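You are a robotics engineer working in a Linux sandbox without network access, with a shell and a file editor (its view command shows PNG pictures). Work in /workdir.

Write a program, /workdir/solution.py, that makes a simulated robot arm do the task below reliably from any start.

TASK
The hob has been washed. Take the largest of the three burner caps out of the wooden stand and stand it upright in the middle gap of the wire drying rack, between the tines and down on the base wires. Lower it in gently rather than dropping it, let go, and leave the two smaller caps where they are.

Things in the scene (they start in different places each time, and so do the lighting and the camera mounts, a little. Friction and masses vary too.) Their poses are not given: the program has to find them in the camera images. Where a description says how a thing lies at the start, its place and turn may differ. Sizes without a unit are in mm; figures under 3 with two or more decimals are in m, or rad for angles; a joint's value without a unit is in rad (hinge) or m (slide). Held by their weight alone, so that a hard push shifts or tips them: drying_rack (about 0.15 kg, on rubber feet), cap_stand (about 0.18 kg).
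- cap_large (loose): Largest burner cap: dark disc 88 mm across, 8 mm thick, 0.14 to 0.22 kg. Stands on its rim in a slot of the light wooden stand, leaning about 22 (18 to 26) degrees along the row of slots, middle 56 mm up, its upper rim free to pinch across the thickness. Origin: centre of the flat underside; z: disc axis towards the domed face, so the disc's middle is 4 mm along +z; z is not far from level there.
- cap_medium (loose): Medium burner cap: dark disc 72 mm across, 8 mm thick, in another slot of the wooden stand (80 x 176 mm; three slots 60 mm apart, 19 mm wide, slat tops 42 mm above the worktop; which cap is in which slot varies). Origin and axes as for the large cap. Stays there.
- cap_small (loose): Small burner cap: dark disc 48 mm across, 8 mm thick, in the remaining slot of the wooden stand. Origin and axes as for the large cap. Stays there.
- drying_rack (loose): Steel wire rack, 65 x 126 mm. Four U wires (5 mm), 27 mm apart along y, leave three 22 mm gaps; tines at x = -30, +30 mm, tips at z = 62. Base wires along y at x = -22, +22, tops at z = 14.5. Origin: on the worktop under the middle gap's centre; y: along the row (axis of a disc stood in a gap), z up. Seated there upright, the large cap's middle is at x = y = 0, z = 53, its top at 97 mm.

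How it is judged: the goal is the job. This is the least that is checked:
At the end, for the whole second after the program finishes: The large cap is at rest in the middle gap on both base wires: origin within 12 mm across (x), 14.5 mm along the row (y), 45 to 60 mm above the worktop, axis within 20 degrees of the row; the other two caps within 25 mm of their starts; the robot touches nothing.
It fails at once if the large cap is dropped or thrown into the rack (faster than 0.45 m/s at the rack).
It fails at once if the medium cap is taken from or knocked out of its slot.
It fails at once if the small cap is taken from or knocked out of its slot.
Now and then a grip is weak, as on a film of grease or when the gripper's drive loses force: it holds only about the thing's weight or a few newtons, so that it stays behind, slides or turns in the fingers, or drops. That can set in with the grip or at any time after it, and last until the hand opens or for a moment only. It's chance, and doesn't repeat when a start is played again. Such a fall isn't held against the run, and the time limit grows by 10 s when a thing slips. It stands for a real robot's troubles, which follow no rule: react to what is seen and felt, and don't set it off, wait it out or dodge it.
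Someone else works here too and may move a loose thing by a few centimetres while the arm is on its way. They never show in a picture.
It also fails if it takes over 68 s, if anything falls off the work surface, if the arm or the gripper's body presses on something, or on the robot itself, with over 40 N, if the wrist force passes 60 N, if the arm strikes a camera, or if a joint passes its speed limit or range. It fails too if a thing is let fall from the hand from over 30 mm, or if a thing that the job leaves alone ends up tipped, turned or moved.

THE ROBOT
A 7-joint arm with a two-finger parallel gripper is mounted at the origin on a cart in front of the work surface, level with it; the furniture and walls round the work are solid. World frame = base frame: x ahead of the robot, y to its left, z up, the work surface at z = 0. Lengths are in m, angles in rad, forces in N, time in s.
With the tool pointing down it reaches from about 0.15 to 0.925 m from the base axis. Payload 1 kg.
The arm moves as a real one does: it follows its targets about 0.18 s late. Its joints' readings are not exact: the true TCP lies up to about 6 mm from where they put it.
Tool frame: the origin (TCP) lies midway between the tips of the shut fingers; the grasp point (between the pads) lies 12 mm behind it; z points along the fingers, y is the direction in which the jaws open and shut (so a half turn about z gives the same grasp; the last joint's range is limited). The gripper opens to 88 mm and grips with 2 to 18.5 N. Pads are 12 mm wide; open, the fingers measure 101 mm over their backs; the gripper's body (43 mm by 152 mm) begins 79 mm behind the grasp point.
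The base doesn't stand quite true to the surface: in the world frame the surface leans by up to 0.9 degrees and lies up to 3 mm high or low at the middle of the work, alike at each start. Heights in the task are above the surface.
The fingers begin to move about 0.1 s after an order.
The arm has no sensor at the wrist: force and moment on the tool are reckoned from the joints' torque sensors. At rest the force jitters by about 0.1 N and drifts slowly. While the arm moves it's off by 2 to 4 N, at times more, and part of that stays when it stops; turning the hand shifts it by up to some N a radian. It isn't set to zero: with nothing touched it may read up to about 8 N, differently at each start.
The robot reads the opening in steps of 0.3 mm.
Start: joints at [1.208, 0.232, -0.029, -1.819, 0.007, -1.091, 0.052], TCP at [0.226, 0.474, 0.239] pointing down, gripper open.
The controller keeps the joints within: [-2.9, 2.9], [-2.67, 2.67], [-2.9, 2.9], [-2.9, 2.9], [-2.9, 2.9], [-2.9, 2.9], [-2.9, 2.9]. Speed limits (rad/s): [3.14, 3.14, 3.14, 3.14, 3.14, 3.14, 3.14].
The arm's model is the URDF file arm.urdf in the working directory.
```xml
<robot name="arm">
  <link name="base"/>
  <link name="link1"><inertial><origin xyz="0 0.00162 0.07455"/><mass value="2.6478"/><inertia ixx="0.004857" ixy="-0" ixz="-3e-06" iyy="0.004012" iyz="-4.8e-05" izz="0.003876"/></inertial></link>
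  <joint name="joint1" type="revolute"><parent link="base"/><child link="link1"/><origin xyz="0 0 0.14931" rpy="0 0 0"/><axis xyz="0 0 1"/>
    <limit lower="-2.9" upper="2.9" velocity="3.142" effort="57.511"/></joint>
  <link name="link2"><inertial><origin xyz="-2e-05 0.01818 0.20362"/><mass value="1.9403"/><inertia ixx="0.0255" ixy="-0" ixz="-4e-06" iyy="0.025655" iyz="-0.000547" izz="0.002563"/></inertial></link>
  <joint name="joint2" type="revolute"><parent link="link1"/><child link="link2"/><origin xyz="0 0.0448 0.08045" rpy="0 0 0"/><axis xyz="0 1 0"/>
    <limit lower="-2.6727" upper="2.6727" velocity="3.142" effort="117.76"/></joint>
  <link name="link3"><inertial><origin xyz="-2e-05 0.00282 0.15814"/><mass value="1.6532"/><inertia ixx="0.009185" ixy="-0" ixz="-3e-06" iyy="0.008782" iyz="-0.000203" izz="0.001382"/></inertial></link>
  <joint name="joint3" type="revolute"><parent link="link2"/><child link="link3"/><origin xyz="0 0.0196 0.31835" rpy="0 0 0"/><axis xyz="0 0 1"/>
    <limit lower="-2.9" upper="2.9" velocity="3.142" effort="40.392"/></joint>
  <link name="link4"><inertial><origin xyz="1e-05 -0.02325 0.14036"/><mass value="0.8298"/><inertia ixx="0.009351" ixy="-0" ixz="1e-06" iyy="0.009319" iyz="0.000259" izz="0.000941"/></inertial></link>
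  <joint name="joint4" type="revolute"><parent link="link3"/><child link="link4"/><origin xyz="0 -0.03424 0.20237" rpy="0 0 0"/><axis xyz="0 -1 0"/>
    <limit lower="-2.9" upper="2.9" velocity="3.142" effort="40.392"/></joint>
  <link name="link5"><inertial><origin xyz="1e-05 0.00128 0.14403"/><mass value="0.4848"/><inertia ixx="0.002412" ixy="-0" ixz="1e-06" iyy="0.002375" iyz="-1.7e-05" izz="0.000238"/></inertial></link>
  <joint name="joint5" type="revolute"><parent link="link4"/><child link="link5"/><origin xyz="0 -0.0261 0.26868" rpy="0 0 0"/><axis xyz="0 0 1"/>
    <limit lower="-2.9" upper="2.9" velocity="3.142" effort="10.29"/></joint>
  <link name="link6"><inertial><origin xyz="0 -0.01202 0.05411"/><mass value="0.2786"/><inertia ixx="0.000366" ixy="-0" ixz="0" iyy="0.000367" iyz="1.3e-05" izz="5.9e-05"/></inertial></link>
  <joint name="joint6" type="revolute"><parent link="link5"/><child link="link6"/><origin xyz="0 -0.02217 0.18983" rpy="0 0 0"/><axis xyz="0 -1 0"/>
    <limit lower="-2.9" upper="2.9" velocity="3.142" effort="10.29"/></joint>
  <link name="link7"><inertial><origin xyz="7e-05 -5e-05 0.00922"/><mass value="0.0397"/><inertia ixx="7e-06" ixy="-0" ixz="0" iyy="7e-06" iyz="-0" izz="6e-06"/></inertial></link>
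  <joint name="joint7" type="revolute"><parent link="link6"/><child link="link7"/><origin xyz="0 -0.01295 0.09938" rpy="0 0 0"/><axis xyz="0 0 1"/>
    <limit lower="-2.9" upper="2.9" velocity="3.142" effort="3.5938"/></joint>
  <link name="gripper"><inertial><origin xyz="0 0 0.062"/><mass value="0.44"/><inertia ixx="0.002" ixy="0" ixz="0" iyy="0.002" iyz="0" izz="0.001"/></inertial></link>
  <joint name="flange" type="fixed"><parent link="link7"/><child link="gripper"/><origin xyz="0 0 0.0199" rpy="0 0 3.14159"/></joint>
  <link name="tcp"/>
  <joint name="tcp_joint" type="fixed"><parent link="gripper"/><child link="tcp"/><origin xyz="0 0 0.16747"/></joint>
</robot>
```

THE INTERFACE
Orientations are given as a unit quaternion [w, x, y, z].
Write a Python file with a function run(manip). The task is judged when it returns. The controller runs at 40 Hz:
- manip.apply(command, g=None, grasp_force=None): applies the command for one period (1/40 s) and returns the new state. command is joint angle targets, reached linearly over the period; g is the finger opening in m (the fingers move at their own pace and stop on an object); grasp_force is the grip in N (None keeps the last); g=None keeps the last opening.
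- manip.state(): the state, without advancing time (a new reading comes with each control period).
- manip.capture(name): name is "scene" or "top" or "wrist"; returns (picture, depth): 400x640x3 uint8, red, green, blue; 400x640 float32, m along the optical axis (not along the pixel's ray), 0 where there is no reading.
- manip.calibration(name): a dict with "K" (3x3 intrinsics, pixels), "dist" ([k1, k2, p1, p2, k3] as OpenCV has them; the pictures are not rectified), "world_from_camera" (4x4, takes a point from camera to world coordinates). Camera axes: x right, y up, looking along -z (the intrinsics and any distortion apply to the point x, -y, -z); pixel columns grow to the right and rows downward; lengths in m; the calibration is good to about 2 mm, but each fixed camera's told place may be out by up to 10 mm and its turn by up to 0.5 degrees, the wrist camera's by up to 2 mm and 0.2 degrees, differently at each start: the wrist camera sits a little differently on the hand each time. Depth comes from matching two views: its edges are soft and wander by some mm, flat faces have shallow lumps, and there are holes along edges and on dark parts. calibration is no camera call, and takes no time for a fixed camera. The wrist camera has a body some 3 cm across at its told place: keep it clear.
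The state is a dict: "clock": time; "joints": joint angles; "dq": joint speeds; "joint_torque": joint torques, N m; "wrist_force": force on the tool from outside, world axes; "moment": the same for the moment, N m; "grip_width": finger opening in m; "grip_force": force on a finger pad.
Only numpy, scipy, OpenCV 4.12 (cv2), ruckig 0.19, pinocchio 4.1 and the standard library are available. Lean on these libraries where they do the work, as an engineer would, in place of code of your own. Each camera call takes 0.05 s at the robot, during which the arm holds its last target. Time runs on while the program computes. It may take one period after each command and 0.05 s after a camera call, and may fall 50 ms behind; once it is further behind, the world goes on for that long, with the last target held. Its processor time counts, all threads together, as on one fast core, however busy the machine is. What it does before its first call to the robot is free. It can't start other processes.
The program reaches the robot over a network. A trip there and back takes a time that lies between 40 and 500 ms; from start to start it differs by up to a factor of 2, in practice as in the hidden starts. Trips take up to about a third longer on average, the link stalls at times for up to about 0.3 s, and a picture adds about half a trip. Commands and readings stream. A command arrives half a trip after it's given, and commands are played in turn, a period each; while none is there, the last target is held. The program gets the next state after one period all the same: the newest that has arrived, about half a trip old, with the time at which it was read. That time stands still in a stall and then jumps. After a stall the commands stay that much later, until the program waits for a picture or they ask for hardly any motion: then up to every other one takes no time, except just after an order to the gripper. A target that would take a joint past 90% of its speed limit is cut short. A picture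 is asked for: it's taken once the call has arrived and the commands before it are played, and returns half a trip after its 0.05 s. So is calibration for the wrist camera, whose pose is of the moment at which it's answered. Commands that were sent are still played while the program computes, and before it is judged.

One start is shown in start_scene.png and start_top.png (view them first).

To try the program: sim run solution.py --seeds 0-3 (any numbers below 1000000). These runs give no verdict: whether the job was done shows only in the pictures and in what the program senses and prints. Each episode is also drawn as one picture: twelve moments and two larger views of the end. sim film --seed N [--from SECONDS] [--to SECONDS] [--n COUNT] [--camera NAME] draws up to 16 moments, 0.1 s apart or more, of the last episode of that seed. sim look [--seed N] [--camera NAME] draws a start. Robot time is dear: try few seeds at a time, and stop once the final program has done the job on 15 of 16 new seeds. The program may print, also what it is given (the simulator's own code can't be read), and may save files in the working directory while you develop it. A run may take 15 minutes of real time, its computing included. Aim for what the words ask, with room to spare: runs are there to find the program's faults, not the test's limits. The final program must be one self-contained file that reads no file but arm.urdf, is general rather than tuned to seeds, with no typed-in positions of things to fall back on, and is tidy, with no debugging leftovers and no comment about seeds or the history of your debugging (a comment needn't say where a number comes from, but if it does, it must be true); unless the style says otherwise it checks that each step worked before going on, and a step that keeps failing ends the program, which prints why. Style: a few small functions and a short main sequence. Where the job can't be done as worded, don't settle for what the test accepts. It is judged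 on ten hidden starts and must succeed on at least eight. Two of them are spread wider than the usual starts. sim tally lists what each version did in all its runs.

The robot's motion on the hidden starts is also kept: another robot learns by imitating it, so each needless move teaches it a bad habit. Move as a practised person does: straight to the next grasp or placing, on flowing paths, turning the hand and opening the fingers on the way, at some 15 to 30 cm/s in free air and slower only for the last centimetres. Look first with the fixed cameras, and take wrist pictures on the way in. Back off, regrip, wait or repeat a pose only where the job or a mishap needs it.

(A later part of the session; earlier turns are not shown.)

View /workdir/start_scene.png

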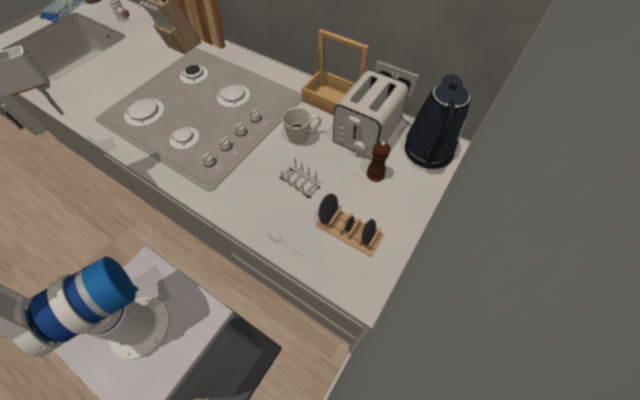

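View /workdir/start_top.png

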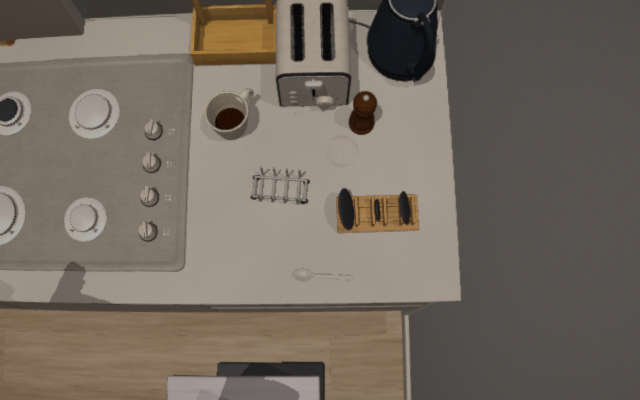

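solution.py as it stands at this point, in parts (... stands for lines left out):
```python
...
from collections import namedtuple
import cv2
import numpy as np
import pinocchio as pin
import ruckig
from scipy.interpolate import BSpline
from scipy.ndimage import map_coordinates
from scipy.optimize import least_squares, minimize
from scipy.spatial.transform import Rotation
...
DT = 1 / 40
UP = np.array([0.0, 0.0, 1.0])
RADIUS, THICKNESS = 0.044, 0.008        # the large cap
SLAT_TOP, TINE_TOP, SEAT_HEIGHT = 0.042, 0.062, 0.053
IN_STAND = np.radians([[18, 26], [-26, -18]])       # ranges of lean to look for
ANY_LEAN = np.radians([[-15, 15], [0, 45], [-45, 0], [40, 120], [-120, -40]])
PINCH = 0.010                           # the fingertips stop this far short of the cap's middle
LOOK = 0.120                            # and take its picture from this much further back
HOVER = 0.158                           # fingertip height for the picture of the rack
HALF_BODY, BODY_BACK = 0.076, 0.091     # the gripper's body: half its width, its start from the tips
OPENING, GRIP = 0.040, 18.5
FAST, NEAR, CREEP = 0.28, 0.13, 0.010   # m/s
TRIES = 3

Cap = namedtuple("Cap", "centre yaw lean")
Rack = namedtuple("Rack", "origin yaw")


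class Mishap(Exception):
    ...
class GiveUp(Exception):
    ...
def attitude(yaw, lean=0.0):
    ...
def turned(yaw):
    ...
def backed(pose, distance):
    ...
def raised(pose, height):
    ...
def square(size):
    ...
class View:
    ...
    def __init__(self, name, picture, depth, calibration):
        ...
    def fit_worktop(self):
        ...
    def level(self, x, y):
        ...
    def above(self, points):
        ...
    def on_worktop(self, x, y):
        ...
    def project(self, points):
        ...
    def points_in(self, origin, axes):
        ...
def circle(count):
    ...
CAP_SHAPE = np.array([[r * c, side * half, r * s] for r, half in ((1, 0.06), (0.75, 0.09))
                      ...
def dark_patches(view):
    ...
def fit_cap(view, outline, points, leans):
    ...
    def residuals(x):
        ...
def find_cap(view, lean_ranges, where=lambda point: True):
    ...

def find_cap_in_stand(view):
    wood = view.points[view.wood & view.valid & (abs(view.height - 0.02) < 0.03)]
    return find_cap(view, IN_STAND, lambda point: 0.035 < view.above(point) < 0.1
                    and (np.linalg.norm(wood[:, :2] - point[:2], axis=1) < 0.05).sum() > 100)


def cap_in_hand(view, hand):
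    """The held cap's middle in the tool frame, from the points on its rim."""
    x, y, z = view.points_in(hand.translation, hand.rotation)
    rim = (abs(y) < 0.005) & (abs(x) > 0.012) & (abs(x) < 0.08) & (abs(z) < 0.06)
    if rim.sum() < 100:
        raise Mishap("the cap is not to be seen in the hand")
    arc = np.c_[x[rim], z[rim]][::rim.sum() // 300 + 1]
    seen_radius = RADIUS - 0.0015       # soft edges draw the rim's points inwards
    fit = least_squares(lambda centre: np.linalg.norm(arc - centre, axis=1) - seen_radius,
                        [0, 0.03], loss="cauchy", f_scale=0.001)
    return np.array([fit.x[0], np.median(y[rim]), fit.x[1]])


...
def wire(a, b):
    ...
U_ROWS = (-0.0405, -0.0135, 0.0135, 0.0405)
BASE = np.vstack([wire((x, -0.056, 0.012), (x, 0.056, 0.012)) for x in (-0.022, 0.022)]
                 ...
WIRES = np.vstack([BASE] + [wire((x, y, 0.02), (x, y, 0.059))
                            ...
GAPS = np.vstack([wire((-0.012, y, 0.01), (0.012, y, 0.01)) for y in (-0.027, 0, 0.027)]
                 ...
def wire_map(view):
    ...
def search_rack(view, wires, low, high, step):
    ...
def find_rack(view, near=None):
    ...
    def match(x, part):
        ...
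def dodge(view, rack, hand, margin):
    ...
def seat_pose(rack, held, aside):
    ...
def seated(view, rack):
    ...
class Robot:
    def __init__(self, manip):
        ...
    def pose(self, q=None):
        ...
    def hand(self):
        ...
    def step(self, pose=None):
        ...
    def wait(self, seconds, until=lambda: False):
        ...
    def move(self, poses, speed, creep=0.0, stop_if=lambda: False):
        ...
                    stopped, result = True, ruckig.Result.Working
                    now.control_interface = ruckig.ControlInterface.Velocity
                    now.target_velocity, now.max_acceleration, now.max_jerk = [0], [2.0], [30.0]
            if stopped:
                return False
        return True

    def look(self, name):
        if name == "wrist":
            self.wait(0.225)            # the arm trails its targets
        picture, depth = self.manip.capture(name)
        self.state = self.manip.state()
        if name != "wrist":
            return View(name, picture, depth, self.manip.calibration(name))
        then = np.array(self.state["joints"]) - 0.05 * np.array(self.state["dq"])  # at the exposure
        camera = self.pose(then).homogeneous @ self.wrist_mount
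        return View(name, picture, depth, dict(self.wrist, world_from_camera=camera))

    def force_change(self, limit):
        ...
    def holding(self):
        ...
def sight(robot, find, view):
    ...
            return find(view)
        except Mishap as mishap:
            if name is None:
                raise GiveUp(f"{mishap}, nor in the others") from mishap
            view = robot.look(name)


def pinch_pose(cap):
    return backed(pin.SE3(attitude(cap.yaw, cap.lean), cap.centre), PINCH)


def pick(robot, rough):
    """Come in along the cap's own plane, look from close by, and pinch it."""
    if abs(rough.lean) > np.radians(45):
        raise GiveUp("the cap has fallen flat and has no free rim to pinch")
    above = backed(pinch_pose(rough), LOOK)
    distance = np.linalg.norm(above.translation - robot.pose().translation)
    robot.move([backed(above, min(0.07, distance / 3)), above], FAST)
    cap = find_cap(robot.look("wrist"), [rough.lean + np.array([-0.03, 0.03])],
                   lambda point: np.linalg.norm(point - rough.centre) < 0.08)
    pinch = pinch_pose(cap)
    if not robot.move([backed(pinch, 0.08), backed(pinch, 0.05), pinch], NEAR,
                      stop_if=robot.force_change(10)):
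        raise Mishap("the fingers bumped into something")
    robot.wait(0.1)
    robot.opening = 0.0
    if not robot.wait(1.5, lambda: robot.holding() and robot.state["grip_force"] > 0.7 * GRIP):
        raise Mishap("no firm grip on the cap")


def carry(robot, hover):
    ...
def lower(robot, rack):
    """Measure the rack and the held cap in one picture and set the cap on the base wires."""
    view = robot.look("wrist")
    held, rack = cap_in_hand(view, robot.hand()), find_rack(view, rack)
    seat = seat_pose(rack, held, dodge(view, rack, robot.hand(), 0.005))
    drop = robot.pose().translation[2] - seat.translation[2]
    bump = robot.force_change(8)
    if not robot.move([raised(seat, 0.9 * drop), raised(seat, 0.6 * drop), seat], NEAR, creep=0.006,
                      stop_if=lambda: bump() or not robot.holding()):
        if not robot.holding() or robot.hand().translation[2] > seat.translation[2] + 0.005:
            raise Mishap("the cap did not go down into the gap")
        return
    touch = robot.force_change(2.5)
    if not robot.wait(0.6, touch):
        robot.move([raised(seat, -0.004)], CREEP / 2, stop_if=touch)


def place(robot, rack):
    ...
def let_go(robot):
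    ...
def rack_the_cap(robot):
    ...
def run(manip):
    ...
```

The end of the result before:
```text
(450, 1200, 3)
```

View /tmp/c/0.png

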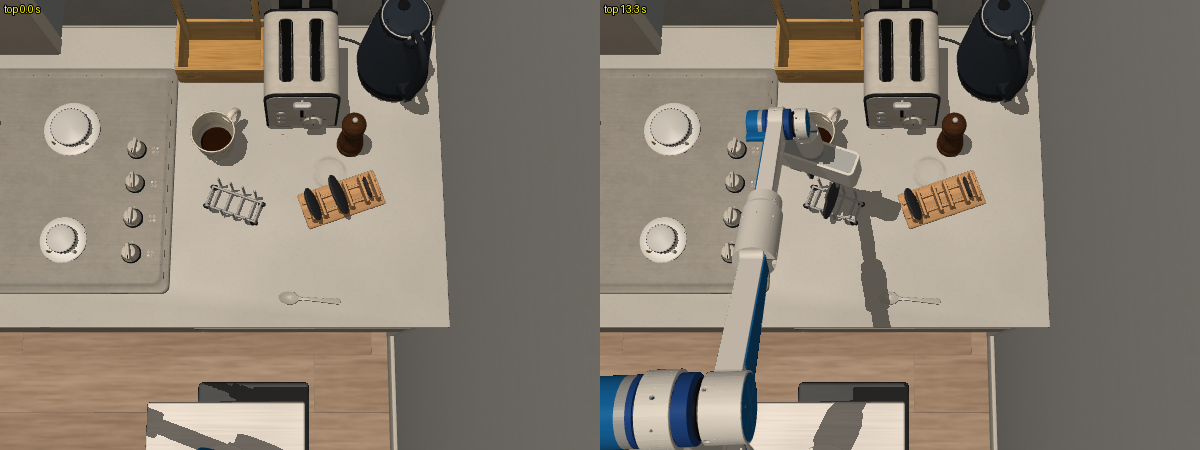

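```bash
cd /tmp/c; python3 -c "
import cv2,numpy as np
o=[]
for s in [0,1,2,3]+list(range(100,116)):
  im=cv2.imread(f'{s}.png',0);a,b=im[:,:600],im[:,600:]
  t=cv2.resize(np.dstack([a,a,b])[90:320,160:440],None,fx=1.45,fy=1.45,interpolation=cv2.INTER_CUBIC);cv2.putText(t,str(s),(3,20),0,.7,(0,255,0),2);o.append(t)
cv2.imwrite('m.png',np.vstack([np.hstack(o[i:i+5]) for i in range(0,20,5)]))"
```

View /tmp/c/m.png

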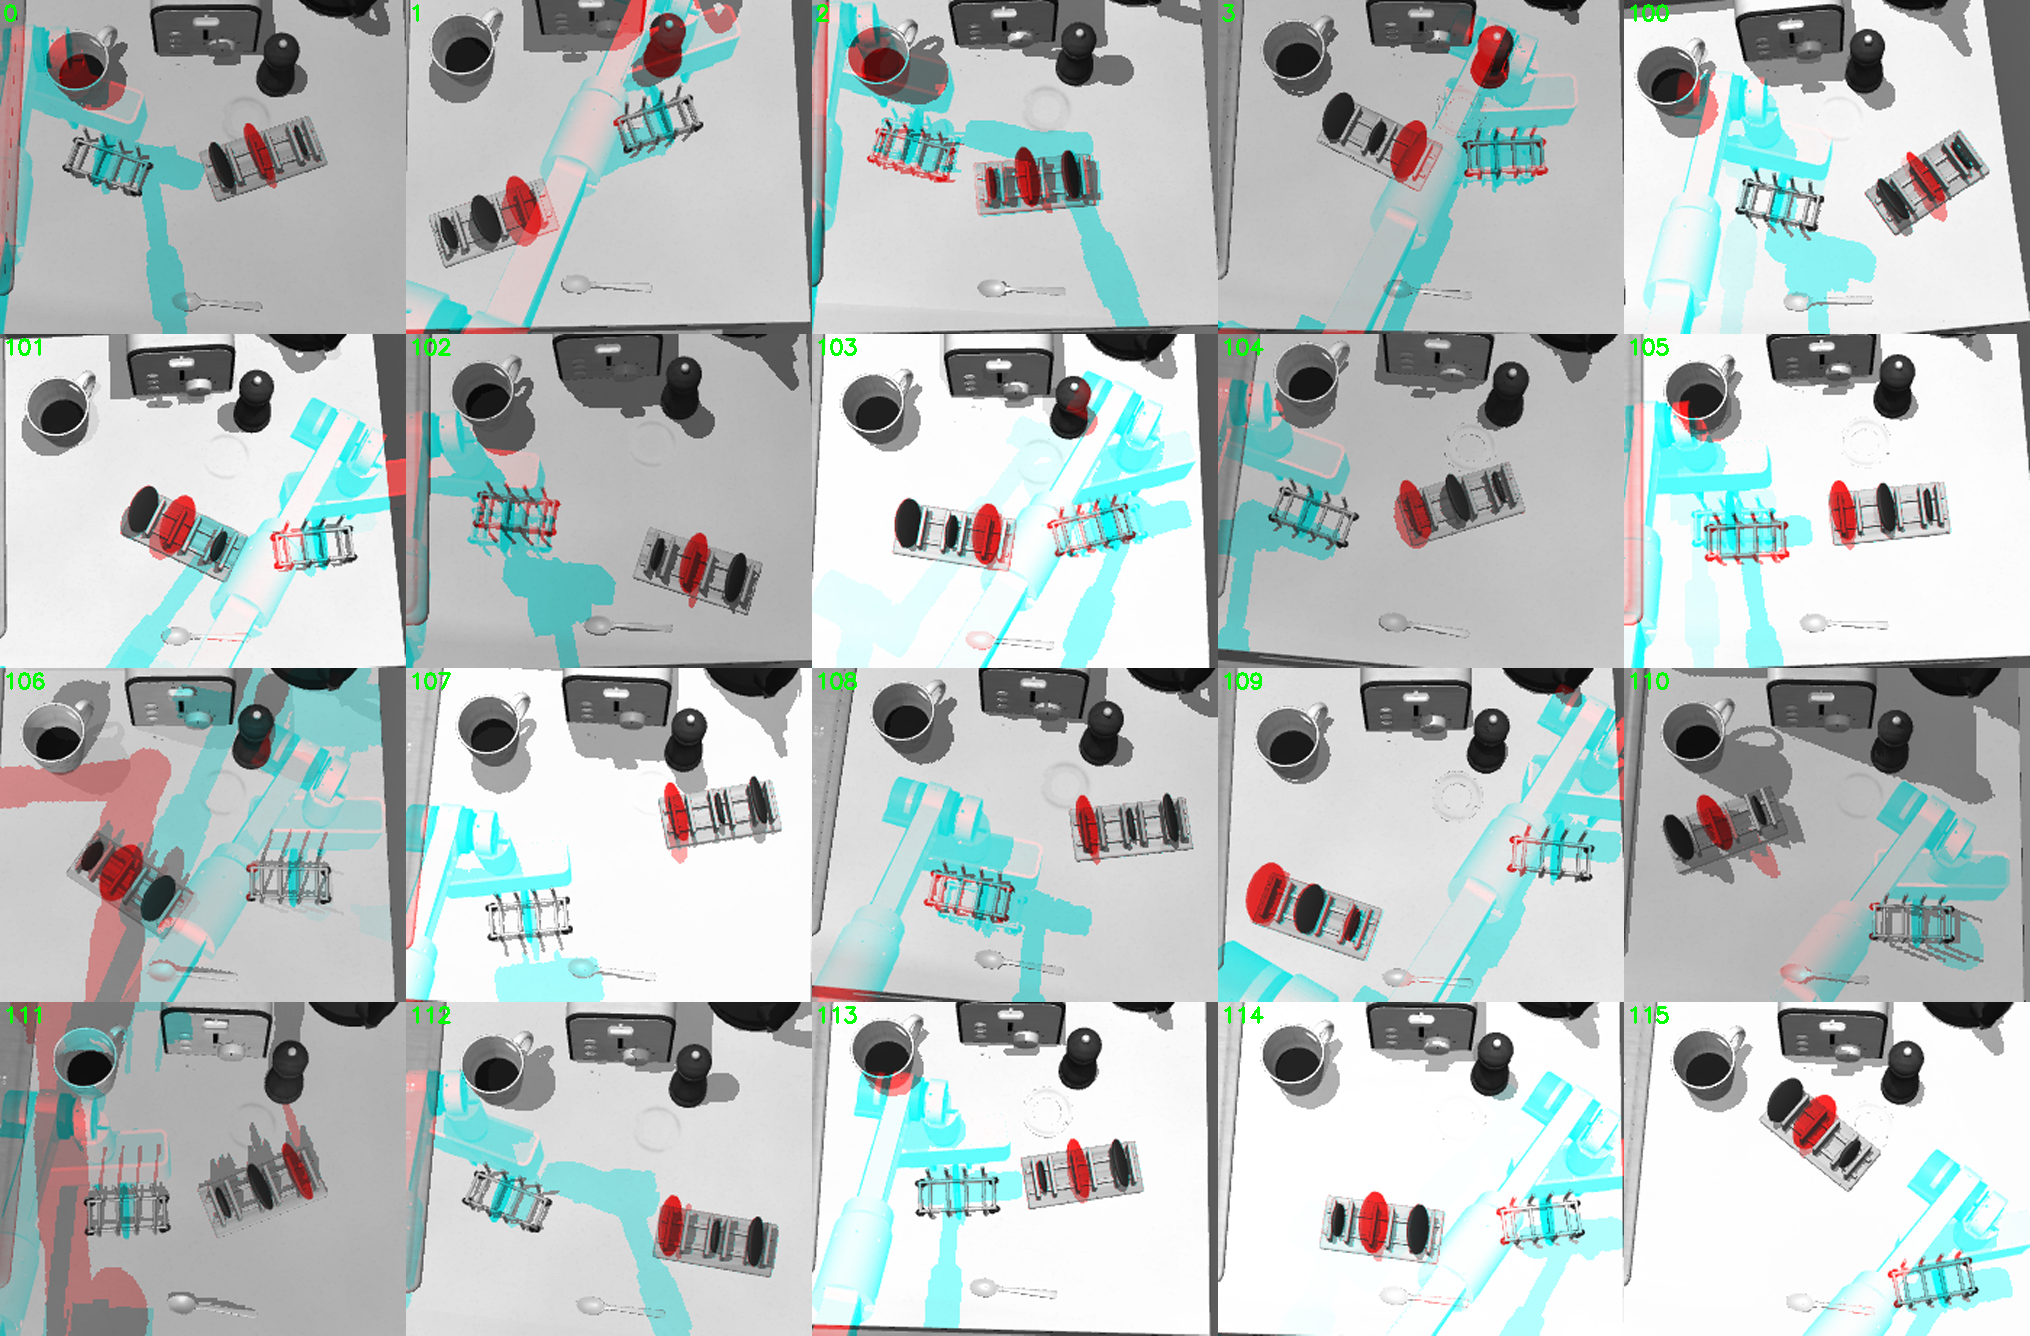

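```bash
cd /tmp/c; python3 -c "
import cv2,numpy as np
o=[]
for s,(x,y) in {2:(227,180),100:(300,185),109:(225,250),101:(130,200),103:(135,200),106:(130,210),110:(100,160),114:(165,225)}.items():
  im=cv2.imread(f'{s}.png');x=int(x/1.45+160);y=int(y/1.45+90)
  if s==109: x,y=227,259
  t=np.vstack([im[y-45:y+45,x-60+d:x+60+d] for d in (0,600)]);t=cv2.resize(t,None,fx=4,fy=4,interpolation=cv2.INTER_CUBIC);cv2.putText(t,str(s),(3,20),0,.7,(0,255,0),2);o.append(t)
cv2.imwrite('m.png',np.vstack([np.hstack(o[i:i+4]) for i in (0,4)]))"; cd /workdir; cp $(sim film --seed 109 --from 4.9 --to 6.5 --n 16 --camera wrist | sed 's/picture: //') /tmp/c/a.png;  cp $(sim film --seed 100 --from 5.5 --to 7.3 --n 16 --camera wrist | sed 's/picture: //') /tmp/c/b.png
```

View /tmp/c/m.png

View /tmp/c/a.png

View /tmp/c/b.png

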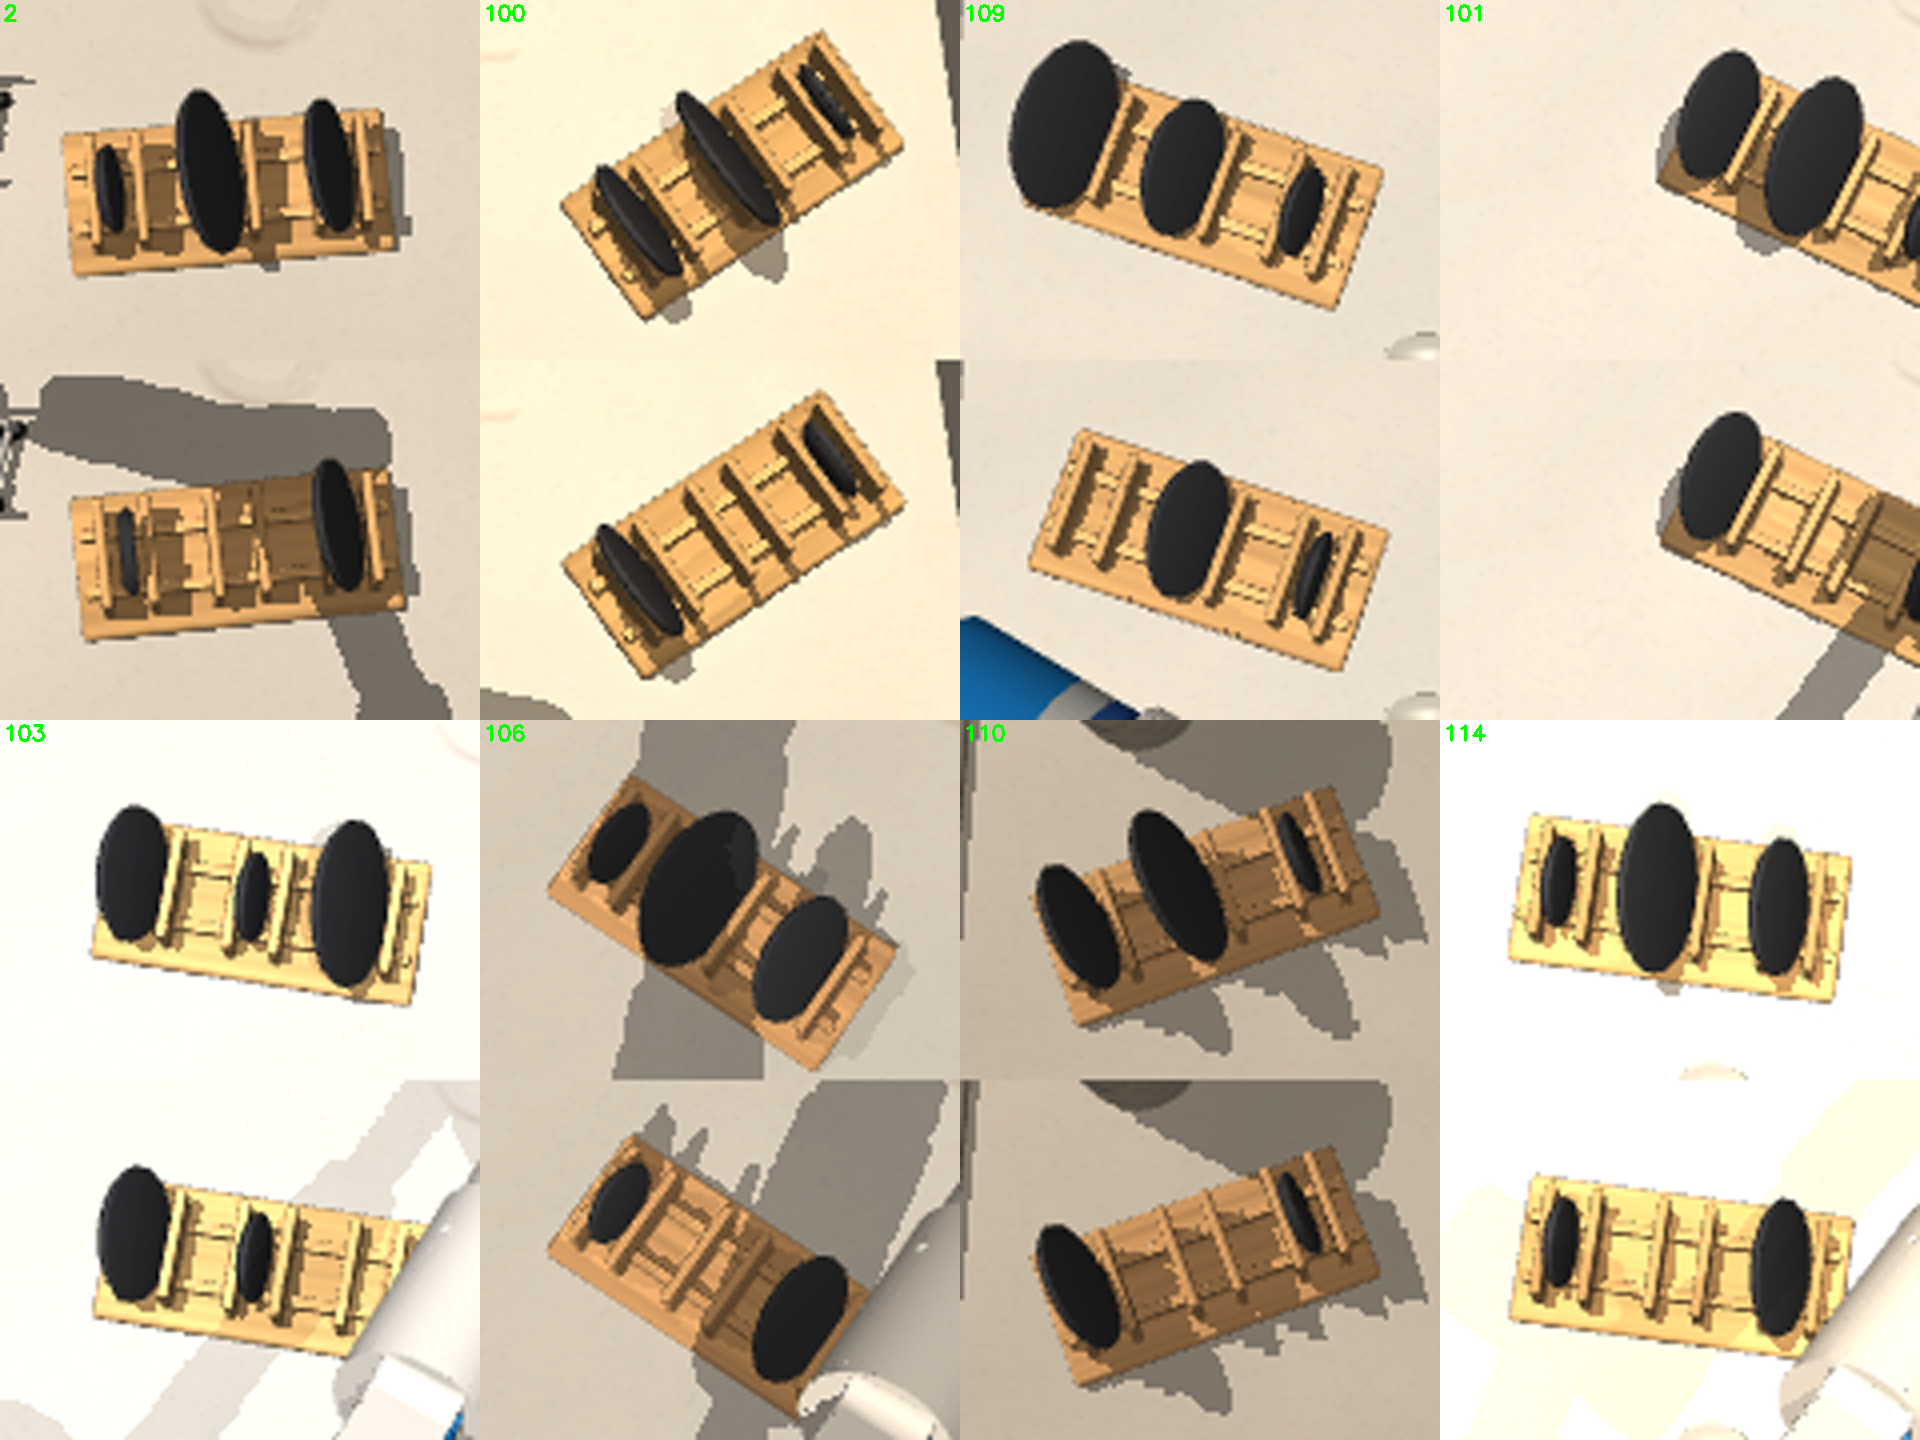

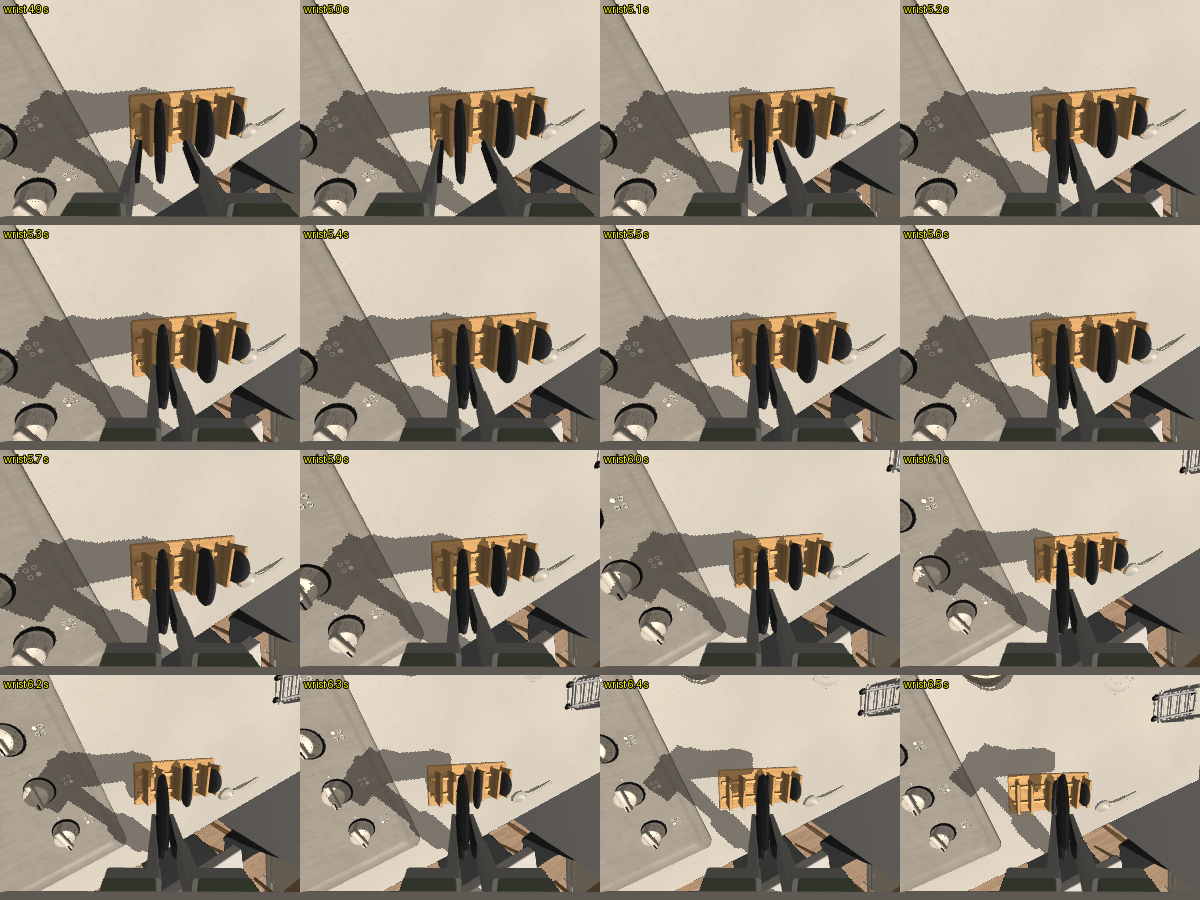

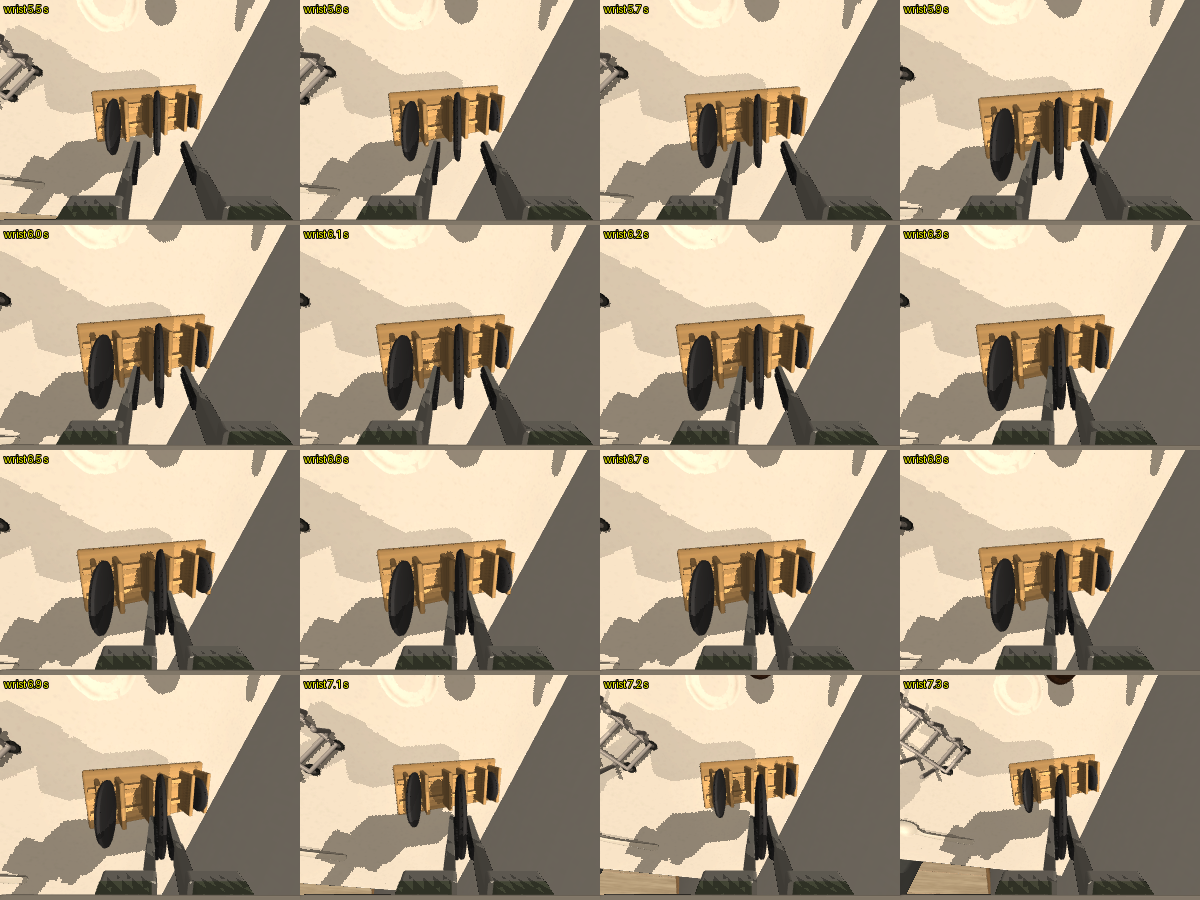

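```bash
cd /workdir; python3 - <<'E'
s=open('solution.py').read()
s=s.replace('''    return backed(pin.SE3(attitude(cap.yaw, cap.lean), cap.centre), PINCH)
''','''    """A leaning cap bears on both sides of its slot. Pinched at half its lean, turned about the
    slot's middle, it comes free of both, so that the fingers do not shove the stand."""
    pivot = cap.centre + SLOT_PIVOT * attitude(cap.yaw, cap.lean)[:, 2]
    return backed(pin.SE3(attitude(cap.yaw, cap.lean / 2), pivot), SLOT_PIVOT + PINCH)
''')
s=s.replace("HOVER = 0.158 ","SLOT_PIVOT = 0.030                      # from the cap's middle down to the slot's middle\nHOVER = 0.158 ")
s=s.replace("LOOK = 0.120                            # and take its picture from this much further back","LOOK = 0.120                            # the cap's picture is taken from this much further back")
s=s.replace("OPENING, GRIP = 0.040, 18.5","OPENING, GRIP = 0.048, 18.5")
s=s.replace("FAST, NEAR, CREEP = 0.28, 0.13, 0.010   # m/s","FAST, NEAR, CREEP, CLOSING = 0.28, 0.13, 0.010, 0.07    # m/s")
s=s.replace("Come in along the cap's own plane, look from close by, and pinch it.","Come in from above, look from close by, and pinch the cap gently.")
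s=s.replace("np.array([-0.03, 0.03])","np.array([-0.07, 0.07])")
s=s.replace('''    robot.wait(0.1)
    robot.opening = 0.0
''','''    robot.close()
''')
s=s.replace('''    def look(self''','''    def close(self):
        while self.opening > 0:
            self.opening = max(self.opening - CLOSING * DT, 0.0)
            self.step()

    def look(self''')
open('solution.py','w').write(s)
E
cat > /tmp/spy.txt <<'E'

def _spy(name, show):
    f = globals()[name]
    def g(*a, **k):
        r = f(*a, **k); show(a, r); return r
    globals()[name] = g
np.set_printoptions(precision=4, suppress=True, linewidth=200, legacy='1.25')
_spy('fit_cap', lambda a, r: r[0] < 25 and r[1] > .037 and print('    fit', a[0].name, round(r[0], 1), round(r[1]*1000, 1), r[2].centre, round(r[2].yaw, 3), round(r[2].lean, 3)))
_spy('cap_in_hand', lambda a, r: print('    held', r))
_step = Robot.step; _n = [0]
def step(self, pose=None):
    _step(self, pose); s = self.state
    if self.opening < .047 and _n[0] < 64:
        _n[0] += 1
        if _n[0] % 4 == 0: print('      %.2f w %.4f f %.1f' % (s['clock'], s['grip_width'], s['grip_force']), (s['wrist_force'] @ self.pose().rotation).round(1), (self.hand().translation*1000).round(1))
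Robot.step = step
E
cat solution.py /tmp/spy.txt > dev.py; for s in 100 109 2; do sim run dev.py --seeds $s; done; sim tally | tail -1
```

```text
seed 100: ran (14.09 s, 0.51 s of it while the program computed)
  peaks (forces smoothed over 0.04 s; joint_speed as a share of its limit): {'wrist_N': 3.24, 'joint_speed': 0.39}
  printed:
        fit top 2.4 40.9 [ 0.516  -0.3441  0.0478] 0.496 0.39
        fit wrist 7.3 42.4 [ 0.5218 -0.3325  0.0636] 0.496 0.391
          5.88 w 0.0481 f 0.0 [-0.5  3.4  2. ] [ 522.5 -334.6   81.3]
          5.97 w 0.0481 f 0.0 [-0.   3.8  2. ] [ 522.9 -335.3   77.4]
          6.09 w 0.0441 f 0.0 [0.4 3.7 1.6] [ 523.4 -335.7   76. ]
          6.18 w 0.0382 f 0.2 [0.4 3.3 1.3] [ 523.6 -335.7   75.7]
          6.28 w 0.0318 f 0.1 [0.2 3.3 1.2] [ 523.6 -335.6   75.5]
          6.38 w 0.0244 f 0.1 [0.1 3.5 1.3] [ 523.7 -335.7   75.4]
          6.48 w 0.0174 f 0.1 [0.2 3.3 1.1] [ 523.7 -335.7   75.3]
          6.58 w 0.0104 f 0.0 [0.2 3.5 1.1] [ 523.6 -335.7   75.2]
          6.68 w 0.0081 f 18.5 [0.4 3.1 0.1] [ 523.6 -335.5   75.1]
          6.78 w 0.0081 f 18.5 [0.4 3.1 0.1] [ 523.6 -335.5   75.1]
          6.88 w 0.0081 f 18.5 [0.4 3.  0.1] [ 523.5 -335.5   75.1]
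          6.98 w 0.0081 f 18.5 [1.1 4.  1.6] [ 523.4 -335.4   75.1]
          7.08 w 0.0081 f 18.5 [0.5 4.2 4.5] [ 521.8 -334.6   77.3]
          7.18 w 0.0081 f 18.5 [0.4 4.1 6.2] [ 519.5 -333.3   87.3]
          7.28 w 0.0081 f 18.5 [1.3 4.1 6. ] [ 518.  -330.9  102.4]
          7.37 w 0.0081 f 18.5 [0.4 3.7 5.1] [ 516.8 -327.7  122.5]
        held [-0.0005  0.0002  0.0106]
    done: the large cap stands in the middle gap
seed 100 drawn, picture: /workdir/pics/film_45_100.png
1 run
seed 109: ran (13.82 s, 0.44 s of it while the program computed)
  peaks (forces smoothed over 0.04 s; joint_speed as a share of its limit): {'wrist_N': 5.2, 'joint_speed': 0.25}
  printed:
        fit top 2.6 42.2 [0.4719 0.0435 0.0511] -0.327 0.382
        fit wrist 6.2 42.6 [0.4817 0.0559 0.066 ] -0.336 0.376
          4.76 w 0.0481 f 0.0 [-0.7 -2.6  1.7] [480.6  53.6  84. ]
          4.88 w 0.0475 f 0.0 [-1.2 -2.6  1.7] [480.5  52.8  79.3]
          4.92 w 0.0461 f 0.0 [-1.1 -2.9  1.3] [480.6  52.7  78.7]
          5.07 w 0.0365 f 0.1 [-1.2 -3.1  1.2] [481.   52.9  78. ]
          5.17 w 0.0329 f 0.2 [-1.1 -3.2  1.1] [481.1  53.   77.9]
          5.27 w 0.0295 f 0.1 [-0.9 -3.5  1.7] [480.8  52.9  77.7]
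          5.38 w 0.0225 f 0.1 [-1.1 -3.3  1.7] [480.6  52.8  77.5]
          5.47 w 0.0155 f 0.1 [-1.2 -3.3  1.8] [480.6  52.8  77.4]
          5.58 w 0.0087 f 1.7 [-1.1 -3.3  1.7] [480.5  52.7  77.4]
          5.67 w 0.0081 f 18.4 [-1.1 -4.7  2.1] [480.7  53.   77.3]
          5.73 w 0.0081 f 18.4 [-1.1 -4.8  2.1] [480.7  53.   77.3]
          5.73 w 0.0081 f 18.4 [-1.1 -4.8  2.1] [480.7  53.   77.3]
          5.97 w 0.0081 f 18.4 [-1.2 -4.8  2.2] [480.7  53.   77.3]
          6.08 w 0.0081 f 18.4 [-0.4 -5.7  4.3] [480.3  52.9  77.4]
          6.17 w 0.0081 f 18.4 [-1.5 -5.2  6.9] [478.6  52.4  80.5]
          6.28 w 0.0081 f 18.4 [-0.7 -3.5  7.2] [479.2  53.4  90.6]
        held [-0.0012  0.0015  0.0107]
    done: the large cap stands in the middle gap
seed 109 drawn, picture: /workdir/pics/film_46_109.png
1 run
seed 2: ran (13.47 s, 0.42 s of it while the program computed)
  peaks (forces smoothed over 0.04 s; joint_speed as a share of its limit): {'wrist_N': 8.17, 'joint_speed': 0.21}; upsets: ['drying_rack was moved 19 mm at 5.4 s']
  printed:
        fit top 1.8 41.3 [ 0.527  -0.1819  0.0539] 0.057 0.374
        fit top 24.1 41.0 [ 0.5252 -0.18    0.059 ] 0.211 -0.314
        fit wrist 6.8 42.2 [ 0.5206 -0.1854  0.0632] 0.06 0.389
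          5.50 w 0.0481 f 0.0 [-2.7  1.   1.8] [ 520.5 -185.5   92.6]
          5.60 w 0.0481 f 0.0 [-2.4  0.5  2.3] [ 520.3 -187.4   82.6]
          5.70 w 0.0481 f 0.0 [-2.   1.   1.6] [ 520.4 -188.4   77.4]
          5.80 w 0.0441 f 0.0 [-2.2  1.3  1.3] [ 520.7 -188.9   75.7]
          5.90 w 0.0377 f 0.2 [-2.5  0.8  0.8] [ 521.  -188.9   75.3]
          5.99 w 0.0312 f 0.1 [-2.4  1.1  0.9] [ 521.1 -188.8   75.1]
          6.09 w 0.0244 f 0.1 [-2.3  0.9  1. ] [ 521.1 -188.8   75. ]
          6.20 w 0.0166 f 0.1 [-2.2  0.9  1. ] [ 521.  -188.8   74.9]
          6.29 w 0.0104 f 0.0 [-2.   1.2  1.1] [ 521.  -188.8   74.8]
          6.39 w 0.0081 f 18.5 [-1.9  0.7  1. ] [ 520.9 -188.7   74.7]
          6.50 w 0.0081 f 18.5 [-2.1  0.8  1. ] [ 520.9 -188.7   74.7]
          6.59 w 0.0084 f 4.1 [-2.1  0.6  0.9] [ 520.9 -188.7   74.7]
          6.69 w 0.0084 f 3.9 [-2.1  0.7  1. ] [ 520.9 -188.7   74.7]
          6.80 w 0.0084 f 3.9 [-1.5  1.   2.3] [ 520.5 -188.7   74.7]
          6.88 w 0.0081 f 18.5 [-0.8  0.6  3.9] [ 519.  -188.1   77.1]
          7.00 w 0.0081 f 18.5 [-2.2  1.3  4.7] [ 517.7 -186.5   88.3]
        held [0.0001 0.001  0.0121]
    done: the large cap stands in the middle gap
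seed 2 drawn, picture: /workdir/pics/film_47_2.png
1 run
The program as it stands hasn't run.
```

```bash
cd /workdir; sim tally | tail -4
```

```text
version 8, dev.py: 1 runs, on seeds 13; peak wrist force 10 N, highest fall 0 mm, largest shift of a thing to be left alone 0 mm
version 9, solution.py: 16 runs, on seeds 100-115; peak wrist force 8 N, highest fall 0 mm, largest shift of a thing to be left alone 12 mm
version 10, dev.py: 3 runs, on seeds 2,100,109; peak wrist force 8 N, highest fall 0 mm, largest shift of a thing to be left alone 2 mm
The program as it stands hasn't run.
```

```bash
cd /workdir; rm dev.py; sed -i "s/^SLOT_PIVOT = 0.030 .*/SLOT_PIVOT = 0.023                      # from the cap's middle down to a point between the slats/; s/^    slot's middle, it comes free of both, so that the fingers do not shove the stand.\"\"\"/    slats, it comes free of both, so that the fingers do not shove the stand.\"\"\"/; s/Pinched at half its lean, turned about the$/Pinched at half its lean, turned between the/" solution.py; grep -n -A6 "def pinch_pose" solution.py; sim run solution.py --seeds 200-207 | grep -v "drawn\|printed"; sim tally | tail -1
```

```text
425:def pinch_pose(cap):
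426-    """A leaning cap bears on both sides of its slot. Pinched at half its lean, turned between the
427-    slats, it comes free of both, so that the fingers do not shove the stand."""
428-    pivot = cap.centre + SLOT_PIVOT * attitude(cap.yaw, cap.lean)[:, 2]
429-    return backed(pin.SE3(attitude(cap.yaw, cap.lean / 2), pivot), SLOT_PIVOT + PINCH)
430-
431-
seed 200: ran (14.12 s, 0.42 s of it while the program computed)
  peaks (forces smoothed over 0.04 s; joint_speed as a share of its limit): {'wrist_N': 6.87, 'joint_speed': 0.21}
    done: the large cap stands in the middle gap
seed 201: ran (13.9 s, 0.53 s of it while the program computed)
  peaks (forces smoothed over 0.04 s; joint_speed as a share of its limit): {'wrist_N': 5.52, 'joint_speed': 0.21}
    done: the large cap stands in the middle gap
seed 202: ran (14.59 s, 0.5 s of it while the program computed)
  peaks (forces smoothed over 0.04 s; joint_speed as a share of its limit): {'wrist_N': 2.42, 'joint_speed': 0.2}
    done: the large cap stands in the middle gap
seed 203: ran (14.24 s, 0.47 s of it while the program computed)
  peaks (forces smoothed over 0.04 s; joint_speed as a share of its limit): {'wrist_N': 3.06, 'joint_speed': 0.2}; upsets: ['drying_rack was moved 23 mm at 8.3 s']
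    done: the large cap stands in the middle gap
seed 204: ran (14.22 s, 0.42 s of it while the program computed)
  peaks (forces smoothed over 0.04 s; joint_speed as a share of its limit): {'wrist_N': 7.44, 'joint_speed': 0.21}
    done: the large cap stands in the middle gap
seed 205: ran (14.39 s, 0.38 s of it while the program computed)
  peaks (forces smoothed over 0.04 s; joint_speed as a share of its limit): {'wrist_N': 3.41, 'joint_speed': 0.2}; upsets: ['drying_rack was moved 21 mm at 8.2 s']
    done: the large cap stands in the middle gap
seed 206: ran (14.15 s, 0.41 s of it while the program computed)
  peaks (forces smoothed over 0.04 s; joint_speed as a share of its limit): {'wrist_N': 7.19, 'joint_speed': 0.34}; upsets: ['drying_rack was moved 22 mm at 5.3 s']
    done: the large cap stands in the middle gap
seed 207: ran (15.07 s, 0.44 s of it while the program computed)
  peaks (forces smoothed over 0.04 s; joint_speed as a share of its limit): {'wrist_N': 8.49, 'joint_speed': 0.23}; upsets: ['drying_rack was moved 16 mm at 3.0 s']
    done: the large cap stands in the middle gap
8 run
version 11, solution.py as it stands: 8 runs, on seeds 200-207; peak wrist force 8 N, highest fall 0 mm, largest shift of a thing to be left alone 0 mm
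```

```bash
cd /workdir; sim run solution.py --seeds 208-215 | grep -v "drawn\|printed"; sim tally | tail -1; python3 -c "
import cv2,glob,numpy as np
o=[]
for s in range(200,216):
  im=cv2.imread(sorted(glob.glob(f'pics/film_*_{s}.png'))[-1])[675:]
  t=np.hstack([im[100:350,190:440],im[70:320,780:1080]]);cv2.putText(t,str(s),(3,20),0,.7,(0,0,255),2);o.append(t)
cv2.imwrite('/tmp/c/m.png',np.vstack([np.hstack(o[i:i+4]) for i in range(0,16,4)]))"
```

View /tmp/c/m.png

```text
seed 208: ran (13.22 s, 0.48 s of it while the program computed)
  peaks (forces smoothed over 0.04 s; joint_speed as a share of its limit): {'wrist_N': 6.62, 'joint_speed': 0.2}
    done: the large cap stands in the middle gap
seed 209: ran (13.74 s, 0.72 s of it while the program computed)
  peaks (forces smoothed over 0.04 s; joint_speed as a share of its limit): {'wrist_N': 7.28, 'joint_speed': 0.2}
    done: the large cap stands in the middle gap
seed 210: ran (13.56 s, 0.48 s of it while the program computed)
  peaks (forces smoothed over 0.04 s; joint_speed as a share of its limit): {'wrist_N': 6.67, 'joint_speed': 0.24}; upsets: ['drying_rack was moved 23 mm at 7.7 s']
    done: the large cap stands in the middle gap
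seed 211: ran (14.31 s, 0.45 s of it while the program computed)
  peaks (forces smoothed over 0.04 s; joint_speed as a share of its limit): {'wrist_N': 9.02, 'joint_speed': 0.23}; upsets: ['drying_rack was moved 22 mm at 8.4 s']
    done: the large cap stands in the middle gap
seed 212: ran (13.5 s, 0.42 s of it while the program computed)
  peaks (forces smoothed over 0.04 s; joint_speed as a share of its limit): {'wrist_N': 3.6, 'joint_speed': 0.39}
    done: the large cap stands in the middle gap
seed 213: ran (13.18 s, 0.39 s of it while the program computed)
  peaks (forces smoothed over 0.04 s; joint_speed as a share of its limit): {'wrist_N': 2.66, 'joint_speed': 0.4}
    done: the large cap stands in the middle gap
seed 214: ran (13.88 s, 0.4 s of it while the program computed)
  peaks (forces smoothed over 0.04 s; joint_speed as a share of its limit): {'wrist_N': 9.87, 'joint_speed': 0.18}; upsets: ['drying_rack was moved 24 mm at 3.0 s']
    done: the large cap stands in the middle gap
seed 215: ran (14.27 s, 0.42 s of it while the program computed)
  peaks (forces smoothed over 0.04 s; joint_speed as a share of its limit): {'wrist_N': 7.57, 'joint_speed': 0.2}; upsets: ['drying_rack was moved 25 mm at 2.5 s']
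    done: the large cap stands in the middle gap
8 run
version 11, solution.py as it stands: 16 runs, on seeds 200-215; peak wrist force 10 N, highest fall 0 mm, largest shift of a thing to be left alone 0 mm
```

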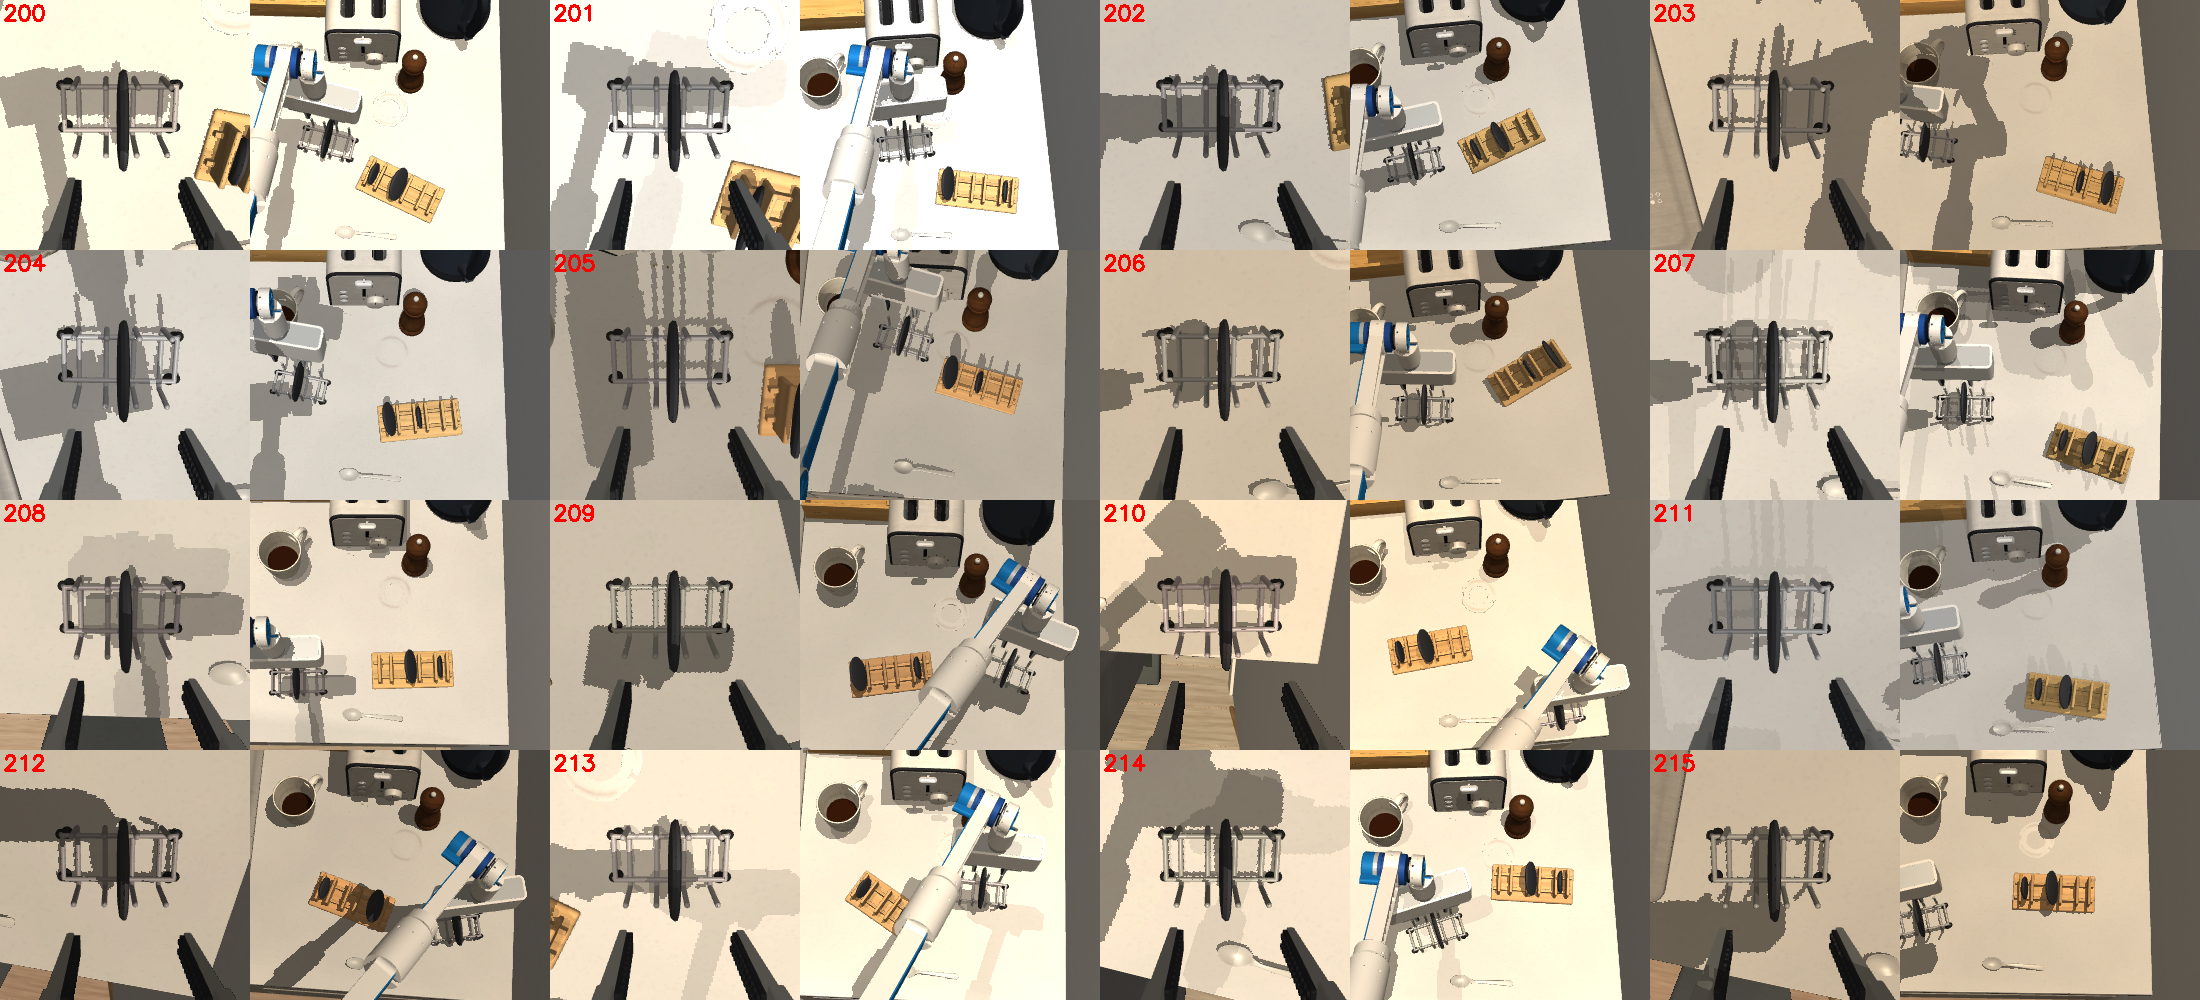

